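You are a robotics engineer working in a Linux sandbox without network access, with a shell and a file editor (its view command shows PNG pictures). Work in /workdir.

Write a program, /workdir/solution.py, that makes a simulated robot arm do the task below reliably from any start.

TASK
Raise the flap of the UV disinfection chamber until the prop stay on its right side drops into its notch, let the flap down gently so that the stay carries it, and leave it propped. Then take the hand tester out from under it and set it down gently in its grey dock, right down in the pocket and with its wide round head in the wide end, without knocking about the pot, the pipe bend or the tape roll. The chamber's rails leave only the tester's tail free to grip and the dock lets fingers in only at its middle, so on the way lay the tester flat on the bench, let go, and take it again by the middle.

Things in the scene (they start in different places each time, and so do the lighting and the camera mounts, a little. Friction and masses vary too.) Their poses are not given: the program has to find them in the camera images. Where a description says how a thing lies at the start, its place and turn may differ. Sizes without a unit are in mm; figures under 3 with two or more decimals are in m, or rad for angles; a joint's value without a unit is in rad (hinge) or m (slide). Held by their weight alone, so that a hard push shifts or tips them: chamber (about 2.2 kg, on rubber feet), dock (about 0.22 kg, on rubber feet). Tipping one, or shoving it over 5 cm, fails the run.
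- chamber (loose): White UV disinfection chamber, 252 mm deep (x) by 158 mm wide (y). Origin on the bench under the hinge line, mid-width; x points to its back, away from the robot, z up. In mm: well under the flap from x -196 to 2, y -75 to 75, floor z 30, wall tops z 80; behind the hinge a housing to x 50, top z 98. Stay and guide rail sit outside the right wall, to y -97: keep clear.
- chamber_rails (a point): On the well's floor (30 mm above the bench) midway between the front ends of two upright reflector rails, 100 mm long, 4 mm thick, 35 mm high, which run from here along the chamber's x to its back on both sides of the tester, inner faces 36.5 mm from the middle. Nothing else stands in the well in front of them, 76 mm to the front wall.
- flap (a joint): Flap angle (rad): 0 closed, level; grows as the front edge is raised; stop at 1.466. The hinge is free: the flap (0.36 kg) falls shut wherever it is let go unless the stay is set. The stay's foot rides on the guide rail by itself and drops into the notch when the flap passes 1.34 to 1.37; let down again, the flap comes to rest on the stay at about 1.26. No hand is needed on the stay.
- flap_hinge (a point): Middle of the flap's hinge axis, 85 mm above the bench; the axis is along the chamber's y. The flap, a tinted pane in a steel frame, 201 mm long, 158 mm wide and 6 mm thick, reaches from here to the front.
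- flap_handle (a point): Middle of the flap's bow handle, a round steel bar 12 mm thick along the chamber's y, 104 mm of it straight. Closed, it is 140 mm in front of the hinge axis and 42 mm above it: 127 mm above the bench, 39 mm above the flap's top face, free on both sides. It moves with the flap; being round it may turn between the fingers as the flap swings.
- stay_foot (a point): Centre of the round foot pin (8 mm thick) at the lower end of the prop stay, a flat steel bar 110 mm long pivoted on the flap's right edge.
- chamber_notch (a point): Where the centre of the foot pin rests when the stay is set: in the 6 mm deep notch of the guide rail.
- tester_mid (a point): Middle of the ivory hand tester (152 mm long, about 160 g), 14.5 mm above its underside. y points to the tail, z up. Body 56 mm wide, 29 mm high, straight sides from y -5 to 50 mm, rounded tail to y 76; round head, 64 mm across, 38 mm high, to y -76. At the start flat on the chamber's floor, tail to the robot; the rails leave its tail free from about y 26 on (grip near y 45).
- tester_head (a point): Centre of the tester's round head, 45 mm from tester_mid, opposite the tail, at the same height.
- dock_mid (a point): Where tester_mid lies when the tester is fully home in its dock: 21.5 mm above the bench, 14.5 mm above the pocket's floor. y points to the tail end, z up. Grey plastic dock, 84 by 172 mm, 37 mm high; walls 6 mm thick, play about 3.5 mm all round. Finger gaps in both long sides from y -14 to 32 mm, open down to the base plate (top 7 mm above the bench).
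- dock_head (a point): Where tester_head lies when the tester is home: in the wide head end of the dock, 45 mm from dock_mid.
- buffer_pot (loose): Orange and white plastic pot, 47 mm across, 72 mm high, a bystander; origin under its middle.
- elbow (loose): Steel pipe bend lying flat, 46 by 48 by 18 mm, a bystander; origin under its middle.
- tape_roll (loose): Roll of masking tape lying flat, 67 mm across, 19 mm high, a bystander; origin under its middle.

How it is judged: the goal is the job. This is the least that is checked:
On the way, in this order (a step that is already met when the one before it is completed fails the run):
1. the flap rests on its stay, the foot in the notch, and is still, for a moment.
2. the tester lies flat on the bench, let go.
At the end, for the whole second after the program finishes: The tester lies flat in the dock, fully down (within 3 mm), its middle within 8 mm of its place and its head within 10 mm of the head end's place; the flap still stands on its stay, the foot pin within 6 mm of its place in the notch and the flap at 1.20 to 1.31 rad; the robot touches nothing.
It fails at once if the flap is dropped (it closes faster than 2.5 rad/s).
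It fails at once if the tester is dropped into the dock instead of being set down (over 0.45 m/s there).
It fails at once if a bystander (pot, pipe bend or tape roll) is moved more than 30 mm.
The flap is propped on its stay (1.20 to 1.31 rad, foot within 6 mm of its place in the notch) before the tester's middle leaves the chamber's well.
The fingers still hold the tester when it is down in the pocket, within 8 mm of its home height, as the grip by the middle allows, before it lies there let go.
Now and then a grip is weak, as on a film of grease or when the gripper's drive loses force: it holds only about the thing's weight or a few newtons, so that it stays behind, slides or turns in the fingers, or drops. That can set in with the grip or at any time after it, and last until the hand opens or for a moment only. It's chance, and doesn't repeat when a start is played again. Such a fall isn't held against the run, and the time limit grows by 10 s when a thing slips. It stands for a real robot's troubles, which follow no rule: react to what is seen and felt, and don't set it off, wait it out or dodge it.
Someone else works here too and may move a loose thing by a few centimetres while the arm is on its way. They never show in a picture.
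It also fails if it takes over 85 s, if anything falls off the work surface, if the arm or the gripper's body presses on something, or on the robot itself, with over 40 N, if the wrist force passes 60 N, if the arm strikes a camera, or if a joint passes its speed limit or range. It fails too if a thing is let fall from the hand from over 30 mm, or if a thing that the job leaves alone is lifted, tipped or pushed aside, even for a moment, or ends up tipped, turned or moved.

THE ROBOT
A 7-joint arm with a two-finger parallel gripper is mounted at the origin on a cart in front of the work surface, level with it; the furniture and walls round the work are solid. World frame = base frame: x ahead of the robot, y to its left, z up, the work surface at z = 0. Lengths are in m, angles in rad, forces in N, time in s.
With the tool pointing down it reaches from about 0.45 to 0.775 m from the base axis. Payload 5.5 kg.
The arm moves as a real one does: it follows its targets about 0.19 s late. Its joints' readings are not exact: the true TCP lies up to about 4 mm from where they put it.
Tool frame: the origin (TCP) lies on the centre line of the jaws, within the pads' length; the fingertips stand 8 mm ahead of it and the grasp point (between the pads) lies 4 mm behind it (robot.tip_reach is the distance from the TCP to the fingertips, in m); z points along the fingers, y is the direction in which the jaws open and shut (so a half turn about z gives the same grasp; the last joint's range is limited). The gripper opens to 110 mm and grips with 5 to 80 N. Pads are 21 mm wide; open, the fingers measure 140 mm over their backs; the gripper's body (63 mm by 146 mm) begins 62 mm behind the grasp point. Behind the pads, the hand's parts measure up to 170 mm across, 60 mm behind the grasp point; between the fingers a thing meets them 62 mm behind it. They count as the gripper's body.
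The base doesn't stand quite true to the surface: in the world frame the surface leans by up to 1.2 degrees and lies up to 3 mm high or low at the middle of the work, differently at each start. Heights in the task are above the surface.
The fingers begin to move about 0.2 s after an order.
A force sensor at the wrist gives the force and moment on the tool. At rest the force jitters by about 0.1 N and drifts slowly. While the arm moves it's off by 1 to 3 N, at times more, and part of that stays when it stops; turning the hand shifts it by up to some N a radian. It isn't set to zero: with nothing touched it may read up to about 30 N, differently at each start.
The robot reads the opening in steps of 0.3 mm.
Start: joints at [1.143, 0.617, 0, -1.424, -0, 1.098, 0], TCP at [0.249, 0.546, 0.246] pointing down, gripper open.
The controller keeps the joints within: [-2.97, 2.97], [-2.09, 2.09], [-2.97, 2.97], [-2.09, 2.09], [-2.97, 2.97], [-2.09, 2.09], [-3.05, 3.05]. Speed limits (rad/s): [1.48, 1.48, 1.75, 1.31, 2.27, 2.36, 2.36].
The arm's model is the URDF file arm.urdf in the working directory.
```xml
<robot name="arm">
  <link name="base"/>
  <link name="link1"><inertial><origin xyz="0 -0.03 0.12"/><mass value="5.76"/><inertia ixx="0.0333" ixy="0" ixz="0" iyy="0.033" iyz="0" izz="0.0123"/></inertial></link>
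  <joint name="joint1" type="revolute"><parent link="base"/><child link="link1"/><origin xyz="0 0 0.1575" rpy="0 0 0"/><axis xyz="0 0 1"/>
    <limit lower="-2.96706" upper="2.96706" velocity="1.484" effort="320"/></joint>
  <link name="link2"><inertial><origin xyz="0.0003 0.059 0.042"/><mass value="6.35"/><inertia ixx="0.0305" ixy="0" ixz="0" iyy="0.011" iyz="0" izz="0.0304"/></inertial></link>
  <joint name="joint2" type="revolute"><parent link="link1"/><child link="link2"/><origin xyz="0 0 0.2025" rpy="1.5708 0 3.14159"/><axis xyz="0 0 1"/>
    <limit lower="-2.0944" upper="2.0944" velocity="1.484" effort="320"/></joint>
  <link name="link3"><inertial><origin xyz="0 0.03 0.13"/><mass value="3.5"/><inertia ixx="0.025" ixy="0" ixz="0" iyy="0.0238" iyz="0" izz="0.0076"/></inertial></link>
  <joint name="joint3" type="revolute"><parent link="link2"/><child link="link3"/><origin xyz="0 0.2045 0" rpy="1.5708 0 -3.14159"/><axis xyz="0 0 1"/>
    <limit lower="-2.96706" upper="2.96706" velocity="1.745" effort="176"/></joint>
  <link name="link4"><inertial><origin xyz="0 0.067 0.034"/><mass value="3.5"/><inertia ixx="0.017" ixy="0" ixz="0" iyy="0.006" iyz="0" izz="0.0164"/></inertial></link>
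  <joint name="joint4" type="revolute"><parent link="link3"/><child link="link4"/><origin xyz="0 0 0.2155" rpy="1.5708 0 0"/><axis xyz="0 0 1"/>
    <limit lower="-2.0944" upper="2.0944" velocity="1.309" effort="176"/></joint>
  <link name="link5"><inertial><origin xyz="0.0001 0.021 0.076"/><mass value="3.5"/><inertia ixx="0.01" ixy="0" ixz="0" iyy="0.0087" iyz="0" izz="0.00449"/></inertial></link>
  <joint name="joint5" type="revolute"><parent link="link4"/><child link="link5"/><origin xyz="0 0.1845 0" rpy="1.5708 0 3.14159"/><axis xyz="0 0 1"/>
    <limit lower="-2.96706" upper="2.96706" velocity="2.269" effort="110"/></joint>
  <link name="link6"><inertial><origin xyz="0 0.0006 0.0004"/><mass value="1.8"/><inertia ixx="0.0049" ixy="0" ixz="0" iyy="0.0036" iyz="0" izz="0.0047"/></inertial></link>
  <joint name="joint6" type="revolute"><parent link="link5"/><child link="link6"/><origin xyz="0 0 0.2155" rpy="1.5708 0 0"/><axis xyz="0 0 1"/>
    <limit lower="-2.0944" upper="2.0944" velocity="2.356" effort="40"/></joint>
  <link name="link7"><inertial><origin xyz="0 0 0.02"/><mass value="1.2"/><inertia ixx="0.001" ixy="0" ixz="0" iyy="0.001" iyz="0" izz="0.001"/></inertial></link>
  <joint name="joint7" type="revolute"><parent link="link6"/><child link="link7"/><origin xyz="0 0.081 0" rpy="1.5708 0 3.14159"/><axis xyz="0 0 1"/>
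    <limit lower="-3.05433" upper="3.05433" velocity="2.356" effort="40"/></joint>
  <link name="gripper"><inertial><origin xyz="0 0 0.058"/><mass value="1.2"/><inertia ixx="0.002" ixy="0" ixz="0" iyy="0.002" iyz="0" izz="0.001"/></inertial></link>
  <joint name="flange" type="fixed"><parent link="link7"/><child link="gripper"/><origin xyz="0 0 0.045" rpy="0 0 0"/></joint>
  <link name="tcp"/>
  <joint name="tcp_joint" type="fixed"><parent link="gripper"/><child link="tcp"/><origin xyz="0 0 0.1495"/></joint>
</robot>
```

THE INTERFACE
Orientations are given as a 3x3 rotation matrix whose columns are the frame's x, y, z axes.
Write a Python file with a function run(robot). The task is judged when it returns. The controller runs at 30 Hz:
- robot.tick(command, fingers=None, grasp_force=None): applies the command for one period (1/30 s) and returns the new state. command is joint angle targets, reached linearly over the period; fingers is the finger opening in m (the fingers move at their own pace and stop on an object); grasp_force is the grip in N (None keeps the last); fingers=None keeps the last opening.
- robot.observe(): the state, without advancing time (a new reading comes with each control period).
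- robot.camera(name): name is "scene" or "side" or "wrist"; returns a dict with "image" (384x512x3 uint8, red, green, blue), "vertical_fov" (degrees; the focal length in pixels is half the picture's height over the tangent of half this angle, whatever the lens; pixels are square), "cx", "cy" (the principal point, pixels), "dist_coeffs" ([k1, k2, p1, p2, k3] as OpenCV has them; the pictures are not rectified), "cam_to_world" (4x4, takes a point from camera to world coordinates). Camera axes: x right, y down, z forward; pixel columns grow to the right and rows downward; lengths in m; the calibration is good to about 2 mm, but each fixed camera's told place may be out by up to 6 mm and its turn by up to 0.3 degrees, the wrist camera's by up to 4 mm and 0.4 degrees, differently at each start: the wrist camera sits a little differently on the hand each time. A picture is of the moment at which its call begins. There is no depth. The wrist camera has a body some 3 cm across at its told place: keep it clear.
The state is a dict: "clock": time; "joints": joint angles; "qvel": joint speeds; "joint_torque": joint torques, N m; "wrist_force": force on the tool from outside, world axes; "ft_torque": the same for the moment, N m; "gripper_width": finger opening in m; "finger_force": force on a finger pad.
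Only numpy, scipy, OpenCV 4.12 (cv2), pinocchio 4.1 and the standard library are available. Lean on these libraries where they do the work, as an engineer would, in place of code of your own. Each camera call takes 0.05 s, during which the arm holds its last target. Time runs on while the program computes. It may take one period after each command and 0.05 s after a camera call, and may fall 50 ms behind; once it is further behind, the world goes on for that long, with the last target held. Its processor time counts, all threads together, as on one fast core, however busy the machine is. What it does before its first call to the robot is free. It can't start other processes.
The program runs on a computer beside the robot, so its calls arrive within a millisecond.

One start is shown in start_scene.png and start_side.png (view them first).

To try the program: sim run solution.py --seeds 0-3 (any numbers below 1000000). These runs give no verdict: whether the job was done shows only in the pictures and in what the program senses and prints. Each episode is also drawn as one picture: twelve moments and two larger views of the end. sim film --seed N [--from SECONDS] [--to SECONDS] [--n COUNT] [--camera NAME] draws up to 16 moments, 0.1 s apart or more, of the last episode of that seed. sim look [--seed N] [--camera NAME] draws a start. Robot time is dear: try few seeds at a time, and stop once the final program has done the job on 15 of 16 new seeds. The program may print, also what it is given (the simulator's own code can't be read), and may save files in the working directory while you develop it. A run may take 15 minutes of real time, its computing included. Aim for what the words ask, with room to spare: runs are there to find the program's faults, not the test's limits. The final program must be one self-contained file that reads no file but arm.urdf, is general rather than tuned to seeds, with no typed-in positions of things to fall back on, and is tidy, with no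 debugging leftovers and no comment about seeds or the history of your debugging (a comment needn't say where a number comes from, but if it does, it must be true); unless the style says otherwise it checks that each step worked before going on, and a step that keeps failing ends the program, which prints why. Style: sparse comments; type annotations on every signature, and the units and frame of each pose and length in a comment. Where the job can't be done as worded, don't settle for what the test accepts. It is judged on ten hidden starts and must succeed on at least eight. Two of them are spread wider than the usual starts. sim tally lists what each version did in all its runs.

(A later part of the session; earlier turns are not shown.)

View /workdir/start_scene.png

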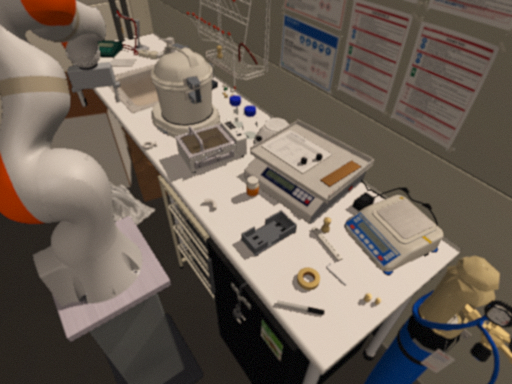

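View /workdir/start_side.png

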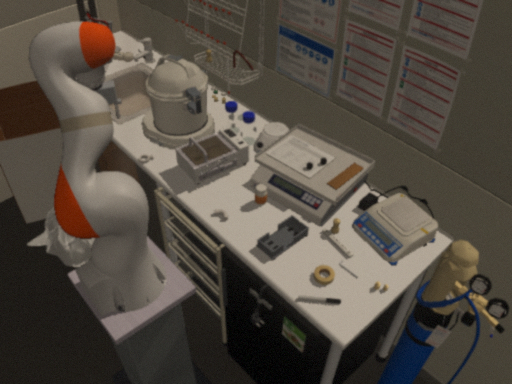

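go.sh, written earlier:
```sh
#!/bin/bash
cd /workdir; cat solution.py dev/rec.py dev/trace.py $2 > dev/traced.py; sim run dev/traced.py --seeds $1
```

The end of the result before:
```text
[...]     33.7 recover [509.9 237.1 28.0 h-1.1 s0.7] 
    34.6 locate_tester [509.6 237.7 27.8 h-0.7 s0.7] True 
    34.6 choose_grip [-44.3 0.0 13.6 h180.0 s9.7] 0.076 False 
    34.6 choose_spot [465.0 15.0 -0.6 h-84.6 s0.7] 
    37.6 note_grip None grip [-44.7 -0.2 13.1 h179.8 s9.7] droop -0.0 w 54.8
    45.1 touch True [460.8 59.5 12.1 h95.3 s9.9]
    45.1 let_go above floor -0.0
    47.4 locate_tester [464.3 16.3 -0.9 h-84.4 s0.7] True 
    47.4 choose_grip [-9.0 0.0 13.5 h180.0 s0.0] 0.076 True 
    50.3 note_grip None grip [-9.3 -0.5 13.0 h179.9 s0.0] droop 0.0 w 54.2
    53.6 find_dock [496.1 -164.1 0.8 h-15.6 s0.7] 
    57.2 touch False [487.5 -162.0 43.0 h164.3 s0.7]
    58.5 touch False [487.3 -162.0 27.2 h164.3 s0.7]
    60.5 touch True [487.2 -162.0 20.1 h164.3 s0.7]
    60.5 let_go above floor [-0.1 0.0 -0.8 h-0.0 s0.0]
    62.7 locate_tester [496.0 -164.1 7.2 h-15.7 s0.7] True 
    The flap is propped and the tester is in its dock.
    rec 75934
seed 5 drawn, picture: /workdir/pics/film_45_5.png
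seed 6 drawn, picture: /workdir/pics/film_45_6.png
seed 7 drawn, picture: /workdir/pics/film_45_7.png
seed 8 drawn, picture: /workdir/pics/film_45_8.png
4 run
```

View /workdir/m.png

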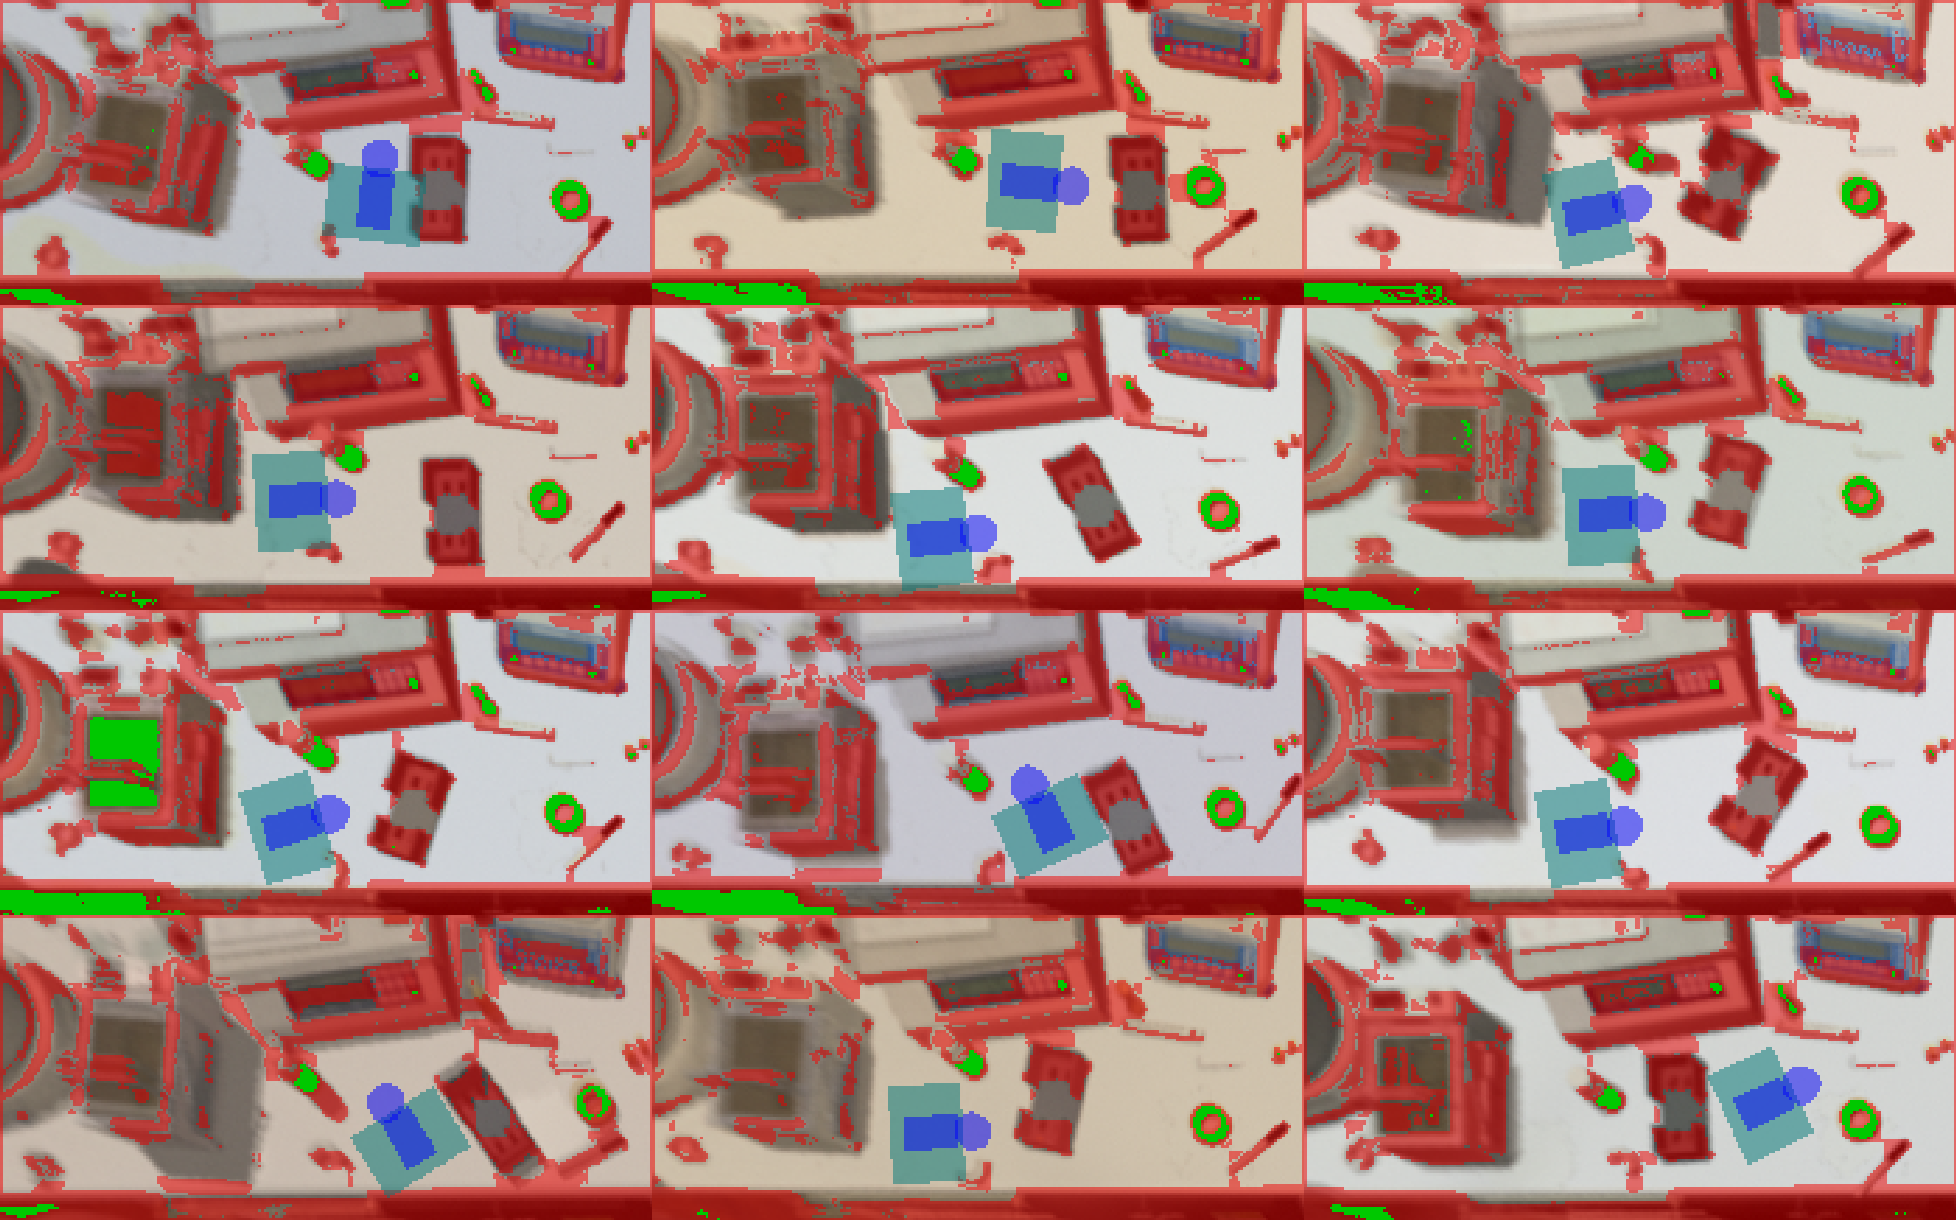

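```bash
cd /workdir; python3 - <<'E'
from dev.ed import Ed
e=Ed()
e.between("        taken = self.taken | walls","        centres = grid.centres()",'''        docked = grid.draw(apply(dock, DOCK_BODY.outlines[0])) > 0
        sure, maybe, tall, off_dock = (cv2.distanceTransform((~mask).astype(np.uint8), cv2.DIST_L2, 5) * grid.cell
                                       for mask in (self.taken | walls, self.doubtful, self.tall | walls, docked))
        low = np.minimum.reduce([sure, maybe + 0.015, 0.7 * off_dock])
''')
e.rep("cv2.erode(np.minimum(sure, maybe + 0.015), body)","cv2.erode(low, body)")
e.save()
E
cat > dev/inj_c.py <<'E'

_st={'n':0,'weak':False,'t':0,'done':set(),'h':None,'open':None,'last':0}
_WEAK={}; _DROP={}; _HANDLE=False; _DOCKERR=[]
def _inject(s,f,g):
    t=s.last['clock']
    if f==0 and g==FIRM_GRIP and s.last['gripper_width']>.062: _st['n']+=1; _st['t']=t
    if f==0 and g==15 and _st['h'] is None: _st['h']=t
    if f is not None and f>0: _st['weak']=False
    n=_st['n']
    if _HANDLE and _st['h'] and 'h' not in _st['done'] and t>_st['h']+.55: _st['done'].add('h'); _st['open']=t+1.1; print('%.1f INJECT handle'%t); return .05,g
    if n in _WEAK and n not in _st['done'] and t>_st['t']+_WEAK[n]: _st['done'].add(n); _st['weak']=True; print('%.1f INJECT weak'%t)
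    if n in _DROP and n not in _st['done'] and t>_st['t']+_DROP[n]: _st['done'].add(n); _st['open']=t+.3; print('%.1f INJECT drop'%t); return .0585,g
    if _st['open'] and t>_st['open']: _st['open']=None; f=0
    return f,(1.0 if _st['weak'] else g)
_fd=find_dock
def find_dock(p,g):
    r=_fd(p,g)
    if _DOCKERR and r is not None: print('INJECT dock'); r=r@shift(*_DOCKERR.pop())
    return r
E
(cat dev/inj_c.py; echo "_HANDLE=True; _DOCKERR=[(.012,.015)]") > dev/inj_b.py; dev/go.sh 9 dev/inj_b.py
(cat dev/inj_c.py; echo "_WEAK={2:2.4}") > dev/inj_b.py; dev/go.sh 10 dev/inj_b.py
(cat dev/inj_c.py; echo "_DROP={1:4.0,3:2.6}") > dev/inj_b.py; dev/go.sh 11 dev/inj_b.py
```

```text
seed 9: ran (62.5 s)
  peaks (forces smoothed over 0.04 s; joint_speed as a share of its limit): {'wrist_N': 17.03, 'joint_speed': 0.7}; upsets: ['dock was moved 22 mm at 44.3 s']
  printed:
    0.0 spot_chamber [645.0 285.0 0.0 h4.0 s0.0] 
    2.4 find_chamber [647.7 274.9 -6.0 h1.0 s1.0] 
    3.6 find_chamber [647.7 274.7 -6.1 h1.0 s1.3] 
    6.0 INJECT handle
    flap: the handle slipped out of the fingers
    10.2 find_chamber [646.5 274.1 -6.4 h1.0 s1.7] 
    11.3 find_chamber [647.1 274.5 -6.3 h1.0 s1.6] 
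    20.5 prop None 1.238 lean 0.20 give [-0.4 -0.9  0. ]
    23.1 find_chamber None 
    23.1 spot_dock [485.1 -244.9 7.8 h-24.0 s1.6] 
    25.8 locate_tester [548.1 276.1 25.0 h2.3 s1.6] True 
    25.8 choose_grip [-44.3 0.0 13.6 h180.0 s9.7] 0.076 False 
    25.8 choose_spot [435.0 55.0 1.9 h-82.7 s1.6] 
    28.8 note_grip None grip [-44.4 -0.0 13.2 h179.9 s9.7] droop -0.0 w 54.8
    36.8 touch True [429.6 99.3 11.7 h97.4 s11.0]
    36.8 let_go above floor -0.0
    39.0 locate_tester [434.9 55.5 -0.6 h-82.5 s1.6] True 
    39.0 choose_grip [-9.0 0.0 13.5 h180.0 s0.0] 0.076 True 
    42.0 note_grip None grip [-9.0 -0.5 13.3 h179.9 s0.0] droop 0.0 w 54.2
    45.2 find_dock [477.1 -250.0 2.6 h-29.6 s1.5] 
    INJECT dock
    48.6 touch True [487.5 -237.8 51.6 h150.3 s1.5]
    dock: the tester did not go down into the pocket
    51.6 find_dock [477.1 -250.0 2.3 h-29.6 s1.4] 
    55.5 touch False [469.5 -245.1 44.7 h150.3 s1.4]
    56.8 touch False [469.2 -245.4 28.9 h150.3 s1.4]
    58.9 touch True [469.2 -245.6 21.6 h150.3 s1.4]
    58.9 let_go above floor [-0.1 0.0 -1.1 h0.0 s0.0]
    61.0 locate_tester [477.2 -249.8 9.1 h-29.6 s1.4] True 
    The flap is propped and the tester is in its dock.
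    rec 344
seed 9 drawn, picture: /workdir/pics/film_46_9.png
1 run
seed 10: ran (65.43 s, 0.06 s of it while the program computed)
  peaks (forces smoothed over 0.04 s; joint_speed as a share of its limit): {'wrist_N': 11.35, 'joint_speed': 0.7}
  printed:
    0.0 spot_chamber [605.0 270.0 0.0 h-4.0 s0.0] 
    2.5 find_chamber [598.2 256.4 3.2 h-3.4 s0.1] 
    3.6 find_chamber [598.2 256.2 2.6 h-3.4 s0.4] 
    12.7 prop None 1.245 lean 0.20 give [0.9 0.3 0. ]
    15.1 find_chamber None 
    15.1 spot_dock [490.0 -150.0 2.5 h-12.0 s0.4] 
    17.7 locate_tester [496.8 260.2 33.0 h-2.5 s0.4] True 
    17.7 choose_grip [-44.3 0.0 13.6 h180.0 s9.7] 0.076 False 
    17.7 choose_spot [445.0 35.0 3.2 h-72.2 s0.4] 
    20.7 note_grip None grip [-44.8 -0.1 12.9 h-179.9 s9.7] droop 0.0 w 54.8
    28.2 touch True [431.4 77.6 15.8 h107.9 s9.5]
    28.2 let_go above floor -0.0
    30.5 locate_tester [444.9 36.7 2.5 h-72.2 s0.4] True 
    30.5 choose_grip [-9.0 0.0 13.5 h180.0 s0.0] 0.076 True 
    33.5 note_grip None grip [-9.4 -0.5 13.0 h179.8 s0.0] droop 0.0 w 54.2
    35.5 INJECT weak
    tester: the tester slipped
    36.3 note_grip None grip [-19.9 0.4 18.6 h-179.5 s1.7] droop 69.6 w 54.5
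    37.6 note_grip None grip [-19.8 0.4 18.5 h-179.5 s1.7] droop 69.8 w 54.5
    38.3 note_grip None grip [-19.8 0.4 18.5 h-179.6 s1.7] droop 70.0 w 54.5
    38.3 choose_spot [450.0 30.0 3.2 h-66.3 s0.4] 
    39.3 note_grip None grip [-19.9 0.4 18.6 h-179.6 s1.7] droop 69.8 w 54.5
    42.1 touch True [479.2 -34.3 92.8 h114.1 s2.0]
    43.8 touch False [460.9 6.9 71.3 h114.1 s2.0]
    43.8 note_grip None grip [-15.0 0.5 18.5 h179.9 s0.8] droop 42.2 w 54.5
    44.9 touch False [448.1 33.5 37.7 h114.1 s2.1]
    44.9 note_grip None grip [-10.7 0.7 15.6 h179.4 s0.6] droop 15.0 w 54.5
    45.7 touch False [444.7 39.8 21.9 h114.1 s2.1]
    45.7 note_grip None grip [-8.0 0.4 15.9 h179.3 s0.7] droop 6.3 w 54.5
    46.8 touch True [444.6 40.1 18.5 h114.1 s2.1]
    46.8 let_go above floor -0.2
    48.1 recover [450.0 30.0 3.2 h-66.3 s0.4] 
    49.0 locate_tester [448.4 33.2 2.5 h-65.4 s0.4] True 
    49.0 choose_grip [-9.0 0.0 13.5 h180.0 s0.0] 0.076 True 
    51.9 note_grip None grip [-9.5 -0.5 12.9 h179.8 s0.0] droop 0.0 w 54.2
    54.9 find_dock [488.5 -148.5 1.1 h-10.8 s0.4] 
    58.8 touch False [479.3 -147.3 43.3 h169.0 s0.4]
    60.0 touch False [479.2 -147.2 27.4 h169.0 s0.4]
    61.8 touch True [479.2 -147.2 21.4 h169.0 s0.4]
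    61.8 let_go above floor [-0.0 -0.0 0.3 h0.0 s0.0]
    64.0 locate_tester [488.1 -147.8 8.0 h-10.9 s0.4] True 
    The flap is propped and the tester is in its dock.
    rec 41180
seed 10 drawn, picture: /workdir/pics/film_47_10.png
1 run
seed 11: ran (32.22 s, 0.06 s of it while the program computed)
  peaks (forces smoothed over 0.04 s; joint_speed as a share of its limit): {'wrist_N': 9.95, 'joint_speed': 0.7}
  printed:
    0.0 spot_chamber [615.0 250.0 0.0 h-4.0 s0.0] 
    2.5 find_chamber [616.0 251.9 -6.5 h-5.4 s0.8] 
    3.6 find_chamber [617.2 251.4 -5.8 h-5.4 s0.7] 
    12.9 prop None 1.234 lean 0.20 give [-1.   0.2  0. ]
    15.4 find_chamber None 
    15.4 spot_dock [465.0 -300.0 0.6 h36.0 s0.7] 
    18.0 locate_tester [515.2 260.5 23.6 h-4.9 s0.7] True 
    18.0 choose_grip [-44.3 0.0 13.6 h180.0 s9.7] 0.076 False 
    18.0 choose_spot [480.0 -115.0 -1.6 h30.8 s0.7] 
    21.0 note_grip None grip [-44.7 -0.2 13.2 h179.9 s9.7] droop -0.0 w 54.8
    24.6 INJECT drop
    tester: the tester's button is out of sight
    26.5 recover [480.1 3.1 -3.0 h-25.3 s0.7] 
    Gave up: the tester is not in sight, or not face up
    rec 88992
seed 11 drawn, picture: /workdir/pics/film_48_11.png
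1 run
```

```bash
cd /workdir && cat -n solution.py | sed -n 1,480p
```

```bash
cd /workdir && cat -n solution.py | sed -n 480,1000p
```

```bash
cd /workdir && python3 -m dev.fl 88992 | tail -60; cat dev/go.sh; cat dev/sheet.py; ls pics | tail
```

```text
     1	"""Prop the UV chamber's flap open, then move the hand tester by way of the bench into its dock.
     2	
     3	Lengths are in m, angles in rad, forces in N and times in s. A pose is a 4x4 matrix that takes points
     4	from a thing's own frame to the world frame, unless a comment names another frame. Frames, z up:
     5	  chamber: origin on the bench under the middle of the hinge, x to its back
     6	  tester:  origin under its middle, x to its head
     7	  dock:    origin on the bench under its middle, x to its head end
     8	"""
     9	from __future__ import annotations
    10	
    11	from dataclasses import dataclass
    12	from itertools import product
    13	from typing import Any, Callable, Sequence
    14	
    15	import cv2
    16	import numpy as np
    17	import pinocchio as pin
    18	from numpy.linalg import inv, norm
    19	from scipy.ndimage import map_coordinates, uniform_filter1d
    20	from scipy.optimize import least_squares
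    21	from scipy.spatial.transform import Rotation
    22	
    23	cv2.setNumThreads(1)
    24	
    25	Array = np.ndarray
    26	PERIOD = 1 / 30  # s
    27	
    28	
    29	class Failure(Exception):
    30	    """A step did not work."""
    31	
    32	
    33	class Unreachable(Failure):
    34	    """A pose is out of the arm's reach."""
    35	
    36	
    37	class Slipped(Failure):
    38	    """A thing moved in the fingers or left them."""
    39	
    40	
    41	# ---------------------------------------------------------------- geometry
    42	
    43	def shift(x: float = 0.0, y: float = 0.0, z: float = 0.0) -> Array:
    44	    """Translation, m."""
    45	    pose = np.eye(4)
    46	    pose[:3, 3] = x, y, z
    47	    return pose
    48	
    49	
    50	def turn(x: float = 0.0, y: float = 0.0, z: float = 0.0) -> Array:
    51	    """Rotation by a rotation vector, rad."""
    52	    pose = np.eye(4)
    53	    pose[:3, :3] = pin.exp3(np.array([x, y, z], float))
    54	    return pose
    55	
    56	
    57	def apply(pose: Array, points: Array) -> Array:
    58	    """Points (m) taken from a pose's own frame to its parent frame."""
    59	    return points @ pose[:3, :3].T + pose[:3, 3]
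    60	
    61	
    62	def heading(pose: Array) -> float:
    63	    """Direction of a pose's x axis about its parent's z axis, rad."""
    64	    return float(np.arctan2(pose[1, 0], pose[0, 0]))
    65	
    66	
    67	def slant(pose: Array) -> float:
    68	    """Angle between a pose's z axis and its parent's, rad."""
    69	    return float(np.arccos(np.clip(pose[2, 2], -1, 1)))
    70	
    71	
    72	def laid_on(plane: Array, pose: Array) -> Array:
    73	    """A pose brought flat onto the xy plane of another."""
    74	    local = inv(plane) @ pose
    75	    return plane @ shift(*local[:2, 3]) @ turn(z=heading(local))
    76	
    77	
    78	def gap(a: Array, b: Array) -> float:
    79	    """Distance between the origins of two poses, m."""
    80	    return float(norm(a[:3, 3] - b[:3, 3]))
    81	
    82	
    83	def rectangle(x: float, y: float, z: float, length: float, width: float) -> Array:
    84	    """Corners of a level rectangle about (x, y, z), `length` along x; all in m."""
    85	    return np.array([[-1, -1, 0], [1, -1, 0], [1, 1, 0], [-1, 1, 0]]) * [length / 2, width / 2, 0] + [x, y, z]
    86	
    87	
    88	def circle(x: float, y: float, z: float, radius: float) -> Array:
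    89	    """Points on a level circle about (x, y, z); all in m."""
    90	    angles = np.linspace(0, 2 * np.pi, 16, endpoint=False)
    91	    return np.column_stack([x + radius * np.cos(angles), y + radius * np.sin(angles), np.full(16, z)])
    92	
    93	
    94	def lattice(low: Sequence[float], high: Sequence[float]) -> Array:
    95	    """Points that fill a box between two corners, m."""
    96	    return np.array(list(product(*(np.linspace(a, b, 2 + int((b - a) / 0.02)) for a, b in zip(low, high)))))
    97	
    98	
    99	def clearance(points: Array, boxes: Array) -> float:
   100	    """Least distance (m, negative inside) from points to boxes given by two corners in the same frame."""
   101	    outside = np.maximum(boxes[:, None, 0] - points, points - boxes[:, None, 1])
   102	    return float(np.min(norm(np.maximum(outside, 0), axis=2) + np.minimum(outside.max(axis=2), 0), initial=1.0))
   103	
   104	
   105	DOWN = turn(y=np.pi)  # tool pointing down, with the wrist camera on the parent frame's +x side
   106	ACROSS = turn(z=-np.pi / 2) @ DOWN  # the same with the camera on the -y side and the jaws along x
   107	
   108	
   109	# ---------------------------------------------------------------- arm
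   110	
   111	SHOULDER = np.array([0, 0, 0.36])  # m, world
   112	WRIST = shift(z=-0.2755)  # in the tool frame
   113	FOLDED = 0.417  # m, least distance between the two
   114	
   115	
   116	class Arm:
   117	    """Straight-line moves of the TCP, watched by the wrist force sensor."""
   118	
   119	    def __init__(self, robot: Any) -> None:
   120	        self.model = pin.buildModelFromUrdf("arm.urdf")
   121	        self.data = self.model.createData()
   122	        self.tcp = self.model.getFrameId("tcp")
   123	        self.robot = robot
   124	        self.state = robot.observe()
   125	        self.target = np.array(self.state["joints"], float)
   126	        self.forces = [np.array(self.state["wrist_force"])]
   127	
   128	    def fk(self, joints: Array) -> Array:
   129	        """TCP pose."""
   130	        pin.framesForwardKinematics(self.model, self.data, joints)
   131	        return self.data.oMf[self.tcp].homogeneous
   132	
   133	    def ik(self, pose: Array, seed: Array | None = None) -> Array:
   134	        """Joints for a TCP pose, with the elbow kept upright."""
   135	        if seed is None:
   136	            bearing = np.arctan2(pose[1, 3], pose[0, 3])
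   137	            seed = np.array([bearing, 0.7, 0, -1.5, 0, 0.95, -heading(turn(z=-bearing) @ pose @ DOWN)])
   138	        joints = seed.copy()
   139	        for _ in range(20):
   140	            now = self.fk(joints)
   141	            error = np.concatenate([pose[:3, 3] - now[:3, 3], pin.log3(pose[:3, :3] @ now[:3, :3].T)])
   142	            if np.abs(error).max() < 1e-5:
   143	                if (np.abs(joints) < self.model.upperPositionLimit - 0.015).all() and joints[3] < -0.3:
   144	                    return joints
   145	                break
   146	            jacobian = pin.computeFrameJacobian(self.model, self.data, joints, self.tcp, pin.LOCAL_WORLD_ALIGNED)
   147	            jacobian[:, 2] = 0
   148	            step = jacobian.T @ np.linalg.solve(jacobian @ jacobian.T + 1e-6 * np.eye(6), error)
   149	            joints += step * min(1.0, 0.4 / np.abs(step).max())
   150	        raise Unreachable(f"the arm cannot reach {pose[:3, 3].round(3)}")
   151	
   152	    def reaches(self, *poses: Array) -> bool:
   153	        """Whether the TCP can take these poses and pass from each to the next."""
   154	        try:
   155	            self.knots(self.ik(poses[0]), poses[1:], 0.05)
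   156	        except Unreachable:
   157	            return False
   158	        return True
   159	
   160	    def knots(self, first: Array, poses: Sequence[Array], spacing: float) -> Array:
   161	        """Joints at most `spacing` (m) apart along lines from joints `first` through TCP poses.
   162	
   163	        The lines are straight, but bow outwards where the elbow could not fold enough.
   164	        """
   165	        knots = [first]
   166	        for pose in poses:
   167	            first, last = knots[-1], self.ik(pose)
   168	            start = self.fk(first)
   169	            count = 1 + int(max(gap(start, pose), 0.13 * np.abs(last - first).max()) / spacing)
   170	            for share in np.linspace(0, 1, count + 1)[1:-1]:
   171	                seed = first + share * (last - first)
   172	                via = self.fk(seed)
   173	                via[:3, 3] = start[:3, 3] + share * (pose[:3, 3] - start[:3, 3])
   174	                wrist = (via @ WRIST)[:3, 3] - SHOULDER
   175	                via[:2, 3] += wrist[:2] * max(0.0, np.sqrt(max(0.0, FOLDED ** 2 - wrist[2] ** 2)) / norm(wrist[:2]) - 1)
   176	                knots.append(self.ik(via, seed))
   177	            knots.append(last)
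   178	        return np.array(knots)
   179	
   180	    def plan(self, poses: Sequence[Array], speed: float, settle: float) -> Array:
   181	        """Joint targets, one per period, through TCP poses at a speed (m/s), then at rest for `settle` s."""
   182	        knots = self.knots(self.target, poses, 0.02)
   183	        lengths = norm(np.diff([self.fk(joints)[:3, 3] for joints in knots], axis=0), axis=1)
   184	        swings = np.max(np.abs(np.diff(knots, axis=0)) / (0.7 * self.model.velocityLimit), axis=1)
   185	        times = np.cumsum(np.r_[0, np.maximum(lengths / speed, swings) + 1e-4])
   186	        clock = np.arange(-4, (times[-1] + settle) / PERIOD + 5) * PERIOD
   187	        path = np.column_stack([np.interp(clock, times, column) for column in knots.T])
   188	        return uniform_filter1d(path, 9, axis=0, mode="nearest")
   189	
   190	    @property
   191	    def pose(self) -> Array:
   192	        """Measured TCP pose."""
   193	        return self.fk(np.asarray(self.state["joints"], float))
   194	
   195	    @property
   196	    def width(self) -> float:
   197	        """Finger opening, m."""
   198	        return float(self.state["gripper_width"])
   199	
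   200	    def force(self, periods: int = 3) -> Array:
   201	        """Recent mean wrist force in world axes, sensor offset included."""
   202	        return np.mean(self.forces[-periods:], axis=0)
   203	
   204	    def tick(self, joints: Array, opening: float | None = None, grip: float | None = None) -> None:
   205	        self.target = joints
   206	        self.state = self.robot.tick(joints, opening, grip)
   207	        self.forces.append(np.array(self.state["wrist_force"]))
   208	
   209	    def wait(self, seconds: float) -> None:
   210	        for _ in range(round(seconds / PERIOD)):
   211	            self.tick(self.target)
   212	
   213	    def halt(self) -> None:
   214	        """Stop at the place where the arm is now, which lags behind its target."""
   215	        here, stride = np.array(self.state["joints"], float), 0.9 * self.model.velocityLimit * PERIOD
   216	        for _ in range(10):
   217	            self.tick(self.target + (here - self.target) / max(1.0, np.max(np.abs(here - self.target) / stride)))
   218	
   219	    def fingers(self, opening: float, grip: float | None = None, wait: bool = True) -> None:
   220	        """Order a finger opening (m), and wait until the fingers have come to rest."""
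   221	        self.tick(self.target, opening, grip)
   222	        if wait:
   223	            self.wait(0.3)
   224	            for _ in range(20):
   225	                before = self.width
   226	                self.wait(0.1)
   227	                if abs(self.width - before) < 0.0004:
   228	                    break
   229	
   230	    def move(self, *poses: Array, speed: float = 0.35, limit: float = 20.0, settle: float = 0.35,
   231	             watch: Callable[[], None] | None = None) -> None:
   232	        """Move through TCP poses, calling `watch` several times a second; a push above `limit` fails."""
   233	        rest = self.force()
   234	        try:
   235	            for count, joints in enumerate(self.plan(poses, speed, settle)):
   236	                self.tick(joints)
   237	                if norm(self.force(2) - rest) > limit:
   238	                    raise Failure(f"the hand bumped into something at {self.pose[:3, 3].round(3)}")
   239	                if watch and count % 6 == 5:
   240	                    watch()
   241	        except Failure:
   242	            self.halt()
   243	            raise
   244	
   245	    def touch(self, *poses: Array, speed: float = 0.005, push: float = 3.5) -> bool:
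   246	        """Creep down through TCP poses; stops and returns True if something pushes back with `push`."""
   247	        rest = self.force()
   248	        for joints in self.plan(poses, speed, 0.15):
   249	            self.tick(joints)
   250	            change = self.force(1) - rest
   251	            if change[2] > push or norm(change) > 3 * push:
   252	                self.halt()
   253	                return True
   254	        return False
   255	
   256	
   257	# ---------------------------------------------------------------- pictures
   258	
   259	def darkness(rgb: Array) -> Array:
   260	    return -np.log(rgb @ np.full(3, 1 / 3, np.float32) + 4)
   261	
   262	
   263	def warmth(rgb: Array) -> Array:
   264	    """Red over blue, which shadows hardly change."""
   265	    return np.log((rgb[..., 0] + 4) / (rgb[..., 2] + 4))
   266	
   267	
   268	def standout(values: Array, size: int, contrast: float) -> Array:
   269	    """How far (0 to 1) patches narrower than `size` pixels rise above their surroundings."""
   270	    return np.clip(cv2.morphologyEx(values, cv2.MORPH_TOPHAT, np.ones((size, size), np.uint8)) / contrast, 0, 1)
   271	
   272	
   273	class Grid:
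   274	    """Square cells (m) about the origin of a pose's xy plane: columns along x, rows along y."""
   275	
   276	    def __init__(self, pose: Array, half_x: float, half_y: float, cell: float) -> None:
   277	        self.pose, self.cell = pose, cell
   278	        cols, rows = int(np.ceil(half_x / cell)), int(np.ceil(half_y / cell))
   279	        self.size = (2 * cols + 1, 2 * rows + 1)
   280	        self.from_pixel = np.array([[cell, 0, -cols * cell], [0, cell, -rows * cell], [0, 0, 1]])
   281	
   282	    def place(self, col: float, row: float) -> Array:
   283	        """Pose of a cell."""
   284	        return self.pose @ shift(*(self.from_pixel @ [col, row, 1])[:2])
   285	
   286	    def centres(self) -> Array:
   287	        """World points (m) of all cells."""
   288	        cols, rows = np.meshgrid(*map(np.arange, self.size))
   289	        local = np.dstack([cols, rows, np.ones_like(cols)]) @ self.from_pixel.T * [1, 1, 0]
   290	        return apply(self.pose, local)
   291	
   292	    def draw(self, *outlines: Array) -> Array:
   293	        """Mask of polygons given by world points (m)."""
   294	        mask = np.zeros(self.size[::-1], np.uint8)
   295	        for outline in outlines:
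   296	            pixels = (apply(inv(self.pose), outline)[:, :2] - self.from_pixel[:2, 2]) / self.cell
   297	            cv2.fillPoly(mask, [np.round(16 * pixels).astype(np.int32)], 1, shift=4)
   298	        return mask
   299	
   300	
   301	def stamp(outlines: Sequence[Array], angle: float, cell: float, border: float = 0.0) -> Array:
   302	    """Mask of polygons (m) turned by an angle, with their frame's origin in its middle."""
   303	    half = max(norm(outline[:, :2], axis=1).max() for outline in outlines) + border
   304	    return Grid(turn(z=-angle), half, half, cell).draw(*outlines)
   305	
   306	
   307	class Picture:
   308	    def __init__(self, shot: dict, mount_error: Array = np.eye(4)) -> None:
   309	        """`mount_error` is the true camera's pose in the told camera's frame."""
   310	        self.rgb = np.asarray(shot["image"], np.float32)
   311	        self.focal = self.rgb.shape[0] / 2 / np.tan(np.radians(shot["vertical_fov"]) / 2)  # pixels
   312	        self.matrix = np.array([[self.focal, 0, shot["cx"]], [0, self.focal, shot["cy"]], [0, 0, 1]])
   313	        self.distortion = np.asarray(shot["dist_coeffs"], float)
   314	        self.pose = np.asarray(shot["cam_to_world"], float) @ mount_error
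   315	
   316	    def project(self, points: Array) -> Array:
   317	        """Pixels of world points (m)."""
   318	        local = apply(inv(self.pose), points)
   319	        return cv2.projectPoints(local, np.zeros(3), np.zeros(3), self.matrix, self.distortion)[0][:, 0]
   320	
   321	    def rays(self, pixels: Array) -> Array:
   322	        """Unit vectors through pixels, in world axes."""
   323	        flat = cv2.undistortPoints(np.asarray(pixels, float)[:, None], self.matrix, self.distortion)[:, 0]
   324	        rays = np.column_stack([flat, np.ones(len(flat))]) @ self.pose[:3, :3].T
   325	        return rays / norm(rays, axis=1, keepdims=True)
   326	
   327	    def rectify(self, grid: Grid) -> Array:
   328	        """The picture as it would lie on a grid's plane."""
   329	        to_camera = (inv(self.pose) @ grid.pose)[:3, [0, 1, 3]] @ grid.from_pixel
   330	        maps = cv2.initUndistortRectifyMap(self.matrix, self.distortion, inv(to_camera), np.eye(3), grid.size,
   331	                                           cv2.CV_32FC1)
   332	        return cv2.remap(self.rgb, *maps, cv2.INTER_LINEAR, borderMode=cv2.BORDER_REPLICATE)
   333	
   334	
   335	@dataclass
   336	class Marks:
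   337	    """Convex patches (m, in a thing's frame) where `channel` is at least `contrast` above the surroundings."""
   338	    outlines: list[Array]
   339	    channel: Callable[[Array], Array]
   340	    contrast: float
   341	
   342	    def kernel(self, angle: float, cell: float, border: float) -> Array:
   343	        """Filter for the mean inside the patches less the mean in a border (m) round them."""
   344	        inside = stamp(self.outlines, angle, cell, border)
   345	        size = 2 * round(border / cell) + 1
   346	        ring = cv2.dilate(inside, cv2.getStructuringElement(cv2.MORPH_ELLIPSE, (size, size))) - inside
   347	        return (inside / inside.sum() - ring / ring.sum()).astype(np.float32)
   348	
   349	    def samples(self, spacing: float) -> Array:
   350	        """Points (m) along the outlines, points just ahead of them, and their patches' centres."""
   351	        rows = []
   352	        for outline in self.outlines:
   353	            for a, b in zip(outline, np.roll(outline, -1, axis=0)):
   354	                count = max(1, int(norm(b - a) / spacing))
   355	                for share in (np.arange(count) + 1) / (count + 1):
   356	                    rows.append([a + share * (b - a), a + (share + 0.01) * (b - a), outline.mean(axis=0)])
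   357	        return np.transpose(rows, (1, 0, 2))
   358	
   359	
   360	def search(evidence: Array, marks: Marks, grid: Grid, degrees: Sequence[float], border: float) -> tuple[Array, float]:
   361	    """Pose on a grid at which marks best match an evidence map (0 to 1), and its score (at most 1)."""
   362	    best = (-np.inf, (0, 0), 0.0)
   363	    for angle in np.radians(degrees):
   364	        scores = cv2.filter2D(evidence, -1, marks.kernel(angle, grid.cell, border), borderType=cv2.BORDER_REPLICATE)
   365	        _, peak, _, where = cv2.minMaxLoc(scores)
   366	        best = max(best, (peak, where, angle))
   367	    return grid.place(*best[1]) @ turn(z=best[2]), best[0]
   368	
   369	
   370	def fit(picture: Picture, marks: Marks, guess: Array, doubt: Sequence[float],
   371	        reaches: Sequence[int] = (10, 5, 3), spacing: float = 0.002) -> tuple[Array, float]:
   372	    """Pull a pose onto the edges of its marks; returns it and the share of the edges found there.
   373	
   374	    `doubt` is the guess's error along (m) and about (rad) its own axes; `reaches` are in pixels.
   375	    """
   376	    values = cv2.GaussianBlur(marks.channel(picture.rgb), (0, 0), 0.7)
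   377	    points, ahead, centres = marks.samples(spacing)
   378	    change = np.zeros(6)
   379	
   380	    def moved(change: Array) -> Array:
   381	        return guess @ shift(*(change * doubt)[:3]) @ turn(*(change * doubt)[3:])
   382	
   383	    def residuals(change: Array) -> Array:
   384	        pixels = picture.project(apply(moved(change), points[found]))
   385	        return np.r_[np.sum((pixels - edges[found]) * normals[found], axis=1), change]
   386	
   387	    def loss(squares: Array) -> Array:
   388	        """Cauchy loss for the edges, plain squares for the distance from the guess."""
   389	        knee = np.r_[np.full(found.sum(), (reach / 5) ** 2), np.full(6, 1e6)]
   390	        ratio = 1 + squares / knee
   391	        return np.array([knee * np.log(ratio), 1 / ratio, np.zeros_like(ratio)])
   392	
   393	    for reach in reaches:
   394	        at, onward, inner = (picture.project(apply(moved(change), p)) for p in (points, ahead, centres))
   395	        normals = (onward - at)[:, ::-1] * [1, -1]
   396	        normals *= (np.sign(np.sum(normals * (at - inner), axis=1)) / norm(normals, axis=1))[:, None]
   397	        steps = np.arange(-reach - 1, reach + 1.1, 0.5)
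   398	        lines = at[:, None] + steps[:, None] * normals[:, None]
   399	        profiles = map_coordinates(values, [lines[..., 1], lines[..., 0]], order=1, cval=np.nan)
   400	        drops = np.nan_to_num(profiles[:, :-4] - profiles[:, 4:])
   401	        peaks = 1 + np.argmax(drops[:, 1:-1] * (1 - 0.3 * np.abs(steps[3:-3]) / reach), axis=1)
   402	        before, top, after = (drops[np.arange(len(at)), peaks + k] for k in (-1, 0, 1))
   403	        between = np.clip(0.25 * (after - before) / np.maximum(2 * top - before - after, 1e-6), -0.5, 0.5)
   404	        edges = at + (steps[peaks + 2] + between)[:, None] * normals
   405	        found = top > marks.contrast
   406	        if found.sum() < 8:
   407	            return guess, 0.0
   408	        change = least_squares(residuals, change, loss=loss, max_nfev=6, ftol=1e-3).x
   409	    return moved(change), float(np.sum(np.abs(residuals(change)[:-6]) < 1.0) / len(points))
   410	
   411	
   412	# ---------------------------------------------------------------- the things (m, each in its own frame)
   413	
   414	# Tool frame: outlines of the open finger pads as the wrist camera sees them; the body and the camera.
   415	PAD = np.array([[-1, 55, 8], [1, 55, 8], [1, 55, -17.8], [1, 57.8, -17.8], [-1, 57.8, -17.8], [-1, 57.8, 8]])
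   416	PADS = [PAD * [0.0103, side * 0.001, 0.001] for side in (1, -1)]
   417	GRASP_POINT = shift(z=-0.004)
   418	HAND = np.vstack([lattice((-0.032, -0.085, -0.13), (0.032, 0.085, -0.064)),
   419	                  lattice((-0.092, -0.034, -0.142), (-0.062, -0.003, -0.112))])
   420	
   421	PANE_HEIGHT = 0.088
   422	PANE = Marks([rectangle(-0.103, 0, PANE_HEIGHT, 0.160, 0.1255)], warmth, 0.06)
   423	HINGE = shift(z=0.085)
   424	HANDLE = shift(-0.140, -0.022, 0.042)  # from the hinge; right of the middle, away from the clutter on the left
   425	HANDLE_RADIUS = 0.006
   426	WELL_FLOOR = 0.030
   427	CHAMBER_OUTLINE = rectangle(-0.076, -0.009, 0, 0.252, 0.176)
   428	CASE_BOXES = np.array([
   429	    [(-202, -79, 0), (50, 79, 30)], [(2, -79, 0), (50, 79, 98)], [(-202, -79, 0), (-196, 79, 80)],
   430	    [(-202, -79, 0), (2, -75, 80)], [(-202, 75, 0), (2, 79, 80)],
   431	    [(-120, -75, 0), (-20, -36.5, 65)], [(-120, 36.5, 0), (-20, 75, 65)],  # rails and lamps
   432	    [(-185, -97, 40), (-15, -79, 68)], [(-80, -97, 55), (-15, -79, 85)],  # guide rail and the stay's foot
   433	]) / 1000
   434	FLAP_BOXES = np.array([  # when propped
   435	    [(-65, -97, 85), (-15, -79, 160)], [(-34, -79, 80), (10, 79, 180)], [(-64, -79, 180), (10, 79, 280)],
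   436	]) / 1000
   437	CHAMBER_BOXES = np.vstack([CASE_BOXES, FLAP_BOXES])
   438	
   439	BUTTON = np.array([-0.0019, -0.0101, 0.029])
   440	BUTTON_RADIUS = 0.0059
   441	DISPLAY = (-0.0363, 0.004, 0.029)
   442	TESTER_MARKS = Marks([rectangle(*DISPLAY, 0.0339, 0.0186), circle(*BUTTON, BUTTON_RADIUS)], darkness, 0.12)
   443	TESTER_OUTLINES = [circle(0.045, 0, 0, 0.032), rectangle(-0.03, 0, 0, 0.092, 0.056)]
   444	TESTER_END = np.array([0.060, 0, 0.016])  # centre of the rounding at its head end; the tail's mirrors it
   445	TAIL, MIDDLE = -0.045, -0.009  # x of the two grips
   446	GRIP_HEIGHT = 0.0175
   447	WELL_LEANS = (0.17, 0.12, 0.07)  # rad; more keeps the wrist further from the flap, less reaches nearer the base
   448	
   449	DOCK_FLOOR, DOCK_RIM = 0.007, 0.037
   450	DOCK_BODY = Marks([rectangle(0, 0, 0, 0.172, 0.084)], darkness, 0.3)
   451	DOCK_PADS = Marks([rectangle(x, y, 0.0073, 0.018, 0.012) for x in (0.0507, -0.0441) for y in (-0.014, 0.014)],
   452	                  darkness, 0.15)
   453	DOCK_CONTACTS = np.array([[-0.070, -0.014, 0.0075], [-0.070, 0.014, 0.0075]])
   454	DOCK_BOXES = np.array([
   455	    [(-86, -42, 0), (86, 42, 7)], [(80, -42, 0), (86, 42, 37)], [(-86, -38, 0), (-80, 38, 37)],
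   456	    [(14, -42, 0), (86, -36, 37)], [(14, 36, 0), (86, 42, 37)],
   457	    [(-86, -38, 0), (-32, -32, 37)], [(-86, 32, 0), (-32, 38, 37)],
   458	]) / 1000
   459	
   460	POT_HEIGHT = 0.072
   461	OPENING, NARROW_OPENING = 0.076, 0.066  # of the fingers round the tester
   462	FIRM_GRIP, LIGHT_GRIP, SOFT_GRIP = 60.0, 18.0, 8.0  # N: to carry, to set down, to let it turn in the pads
   463	LEVEL = 0.06  # rad of droop that still counts as level
   464	HIGH = 0.315  # TCP height at which the fingertips clear the propped flap
   465	CARRY_HEIGHT = 0.094  # of the tester's underside: clears the chamber's walls and the pot
   466	
   467	
   468	def grip_at(x: float, lean: float = 0.0, roll: float = 0.0, flip: float = 0.0, z: float = GRIP_HEIGHT) -> Array:
   469	    """TCP pose in the tester's frame for a grip at (x, z), m; a positive lean tips the hand to the tail."""
   470	    return shift(x, 0, z) @ turn(x=roll) @ turn(y=-lean) @ turn(z=flip) @ DOWN @ inv(GRASP_POINT)
   471	
   472	
   473	def raised(pose: Array, height: float) -> Array:
   474	    """The pose moved up by a height, m."""
   475	    return shift(z=height) @ pose
   476	
   477	
   478	# ---------------------------------------------------------------- finding things
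   479	
   480	def mount_error(shot: dict, hand: Array) -> Array:
```

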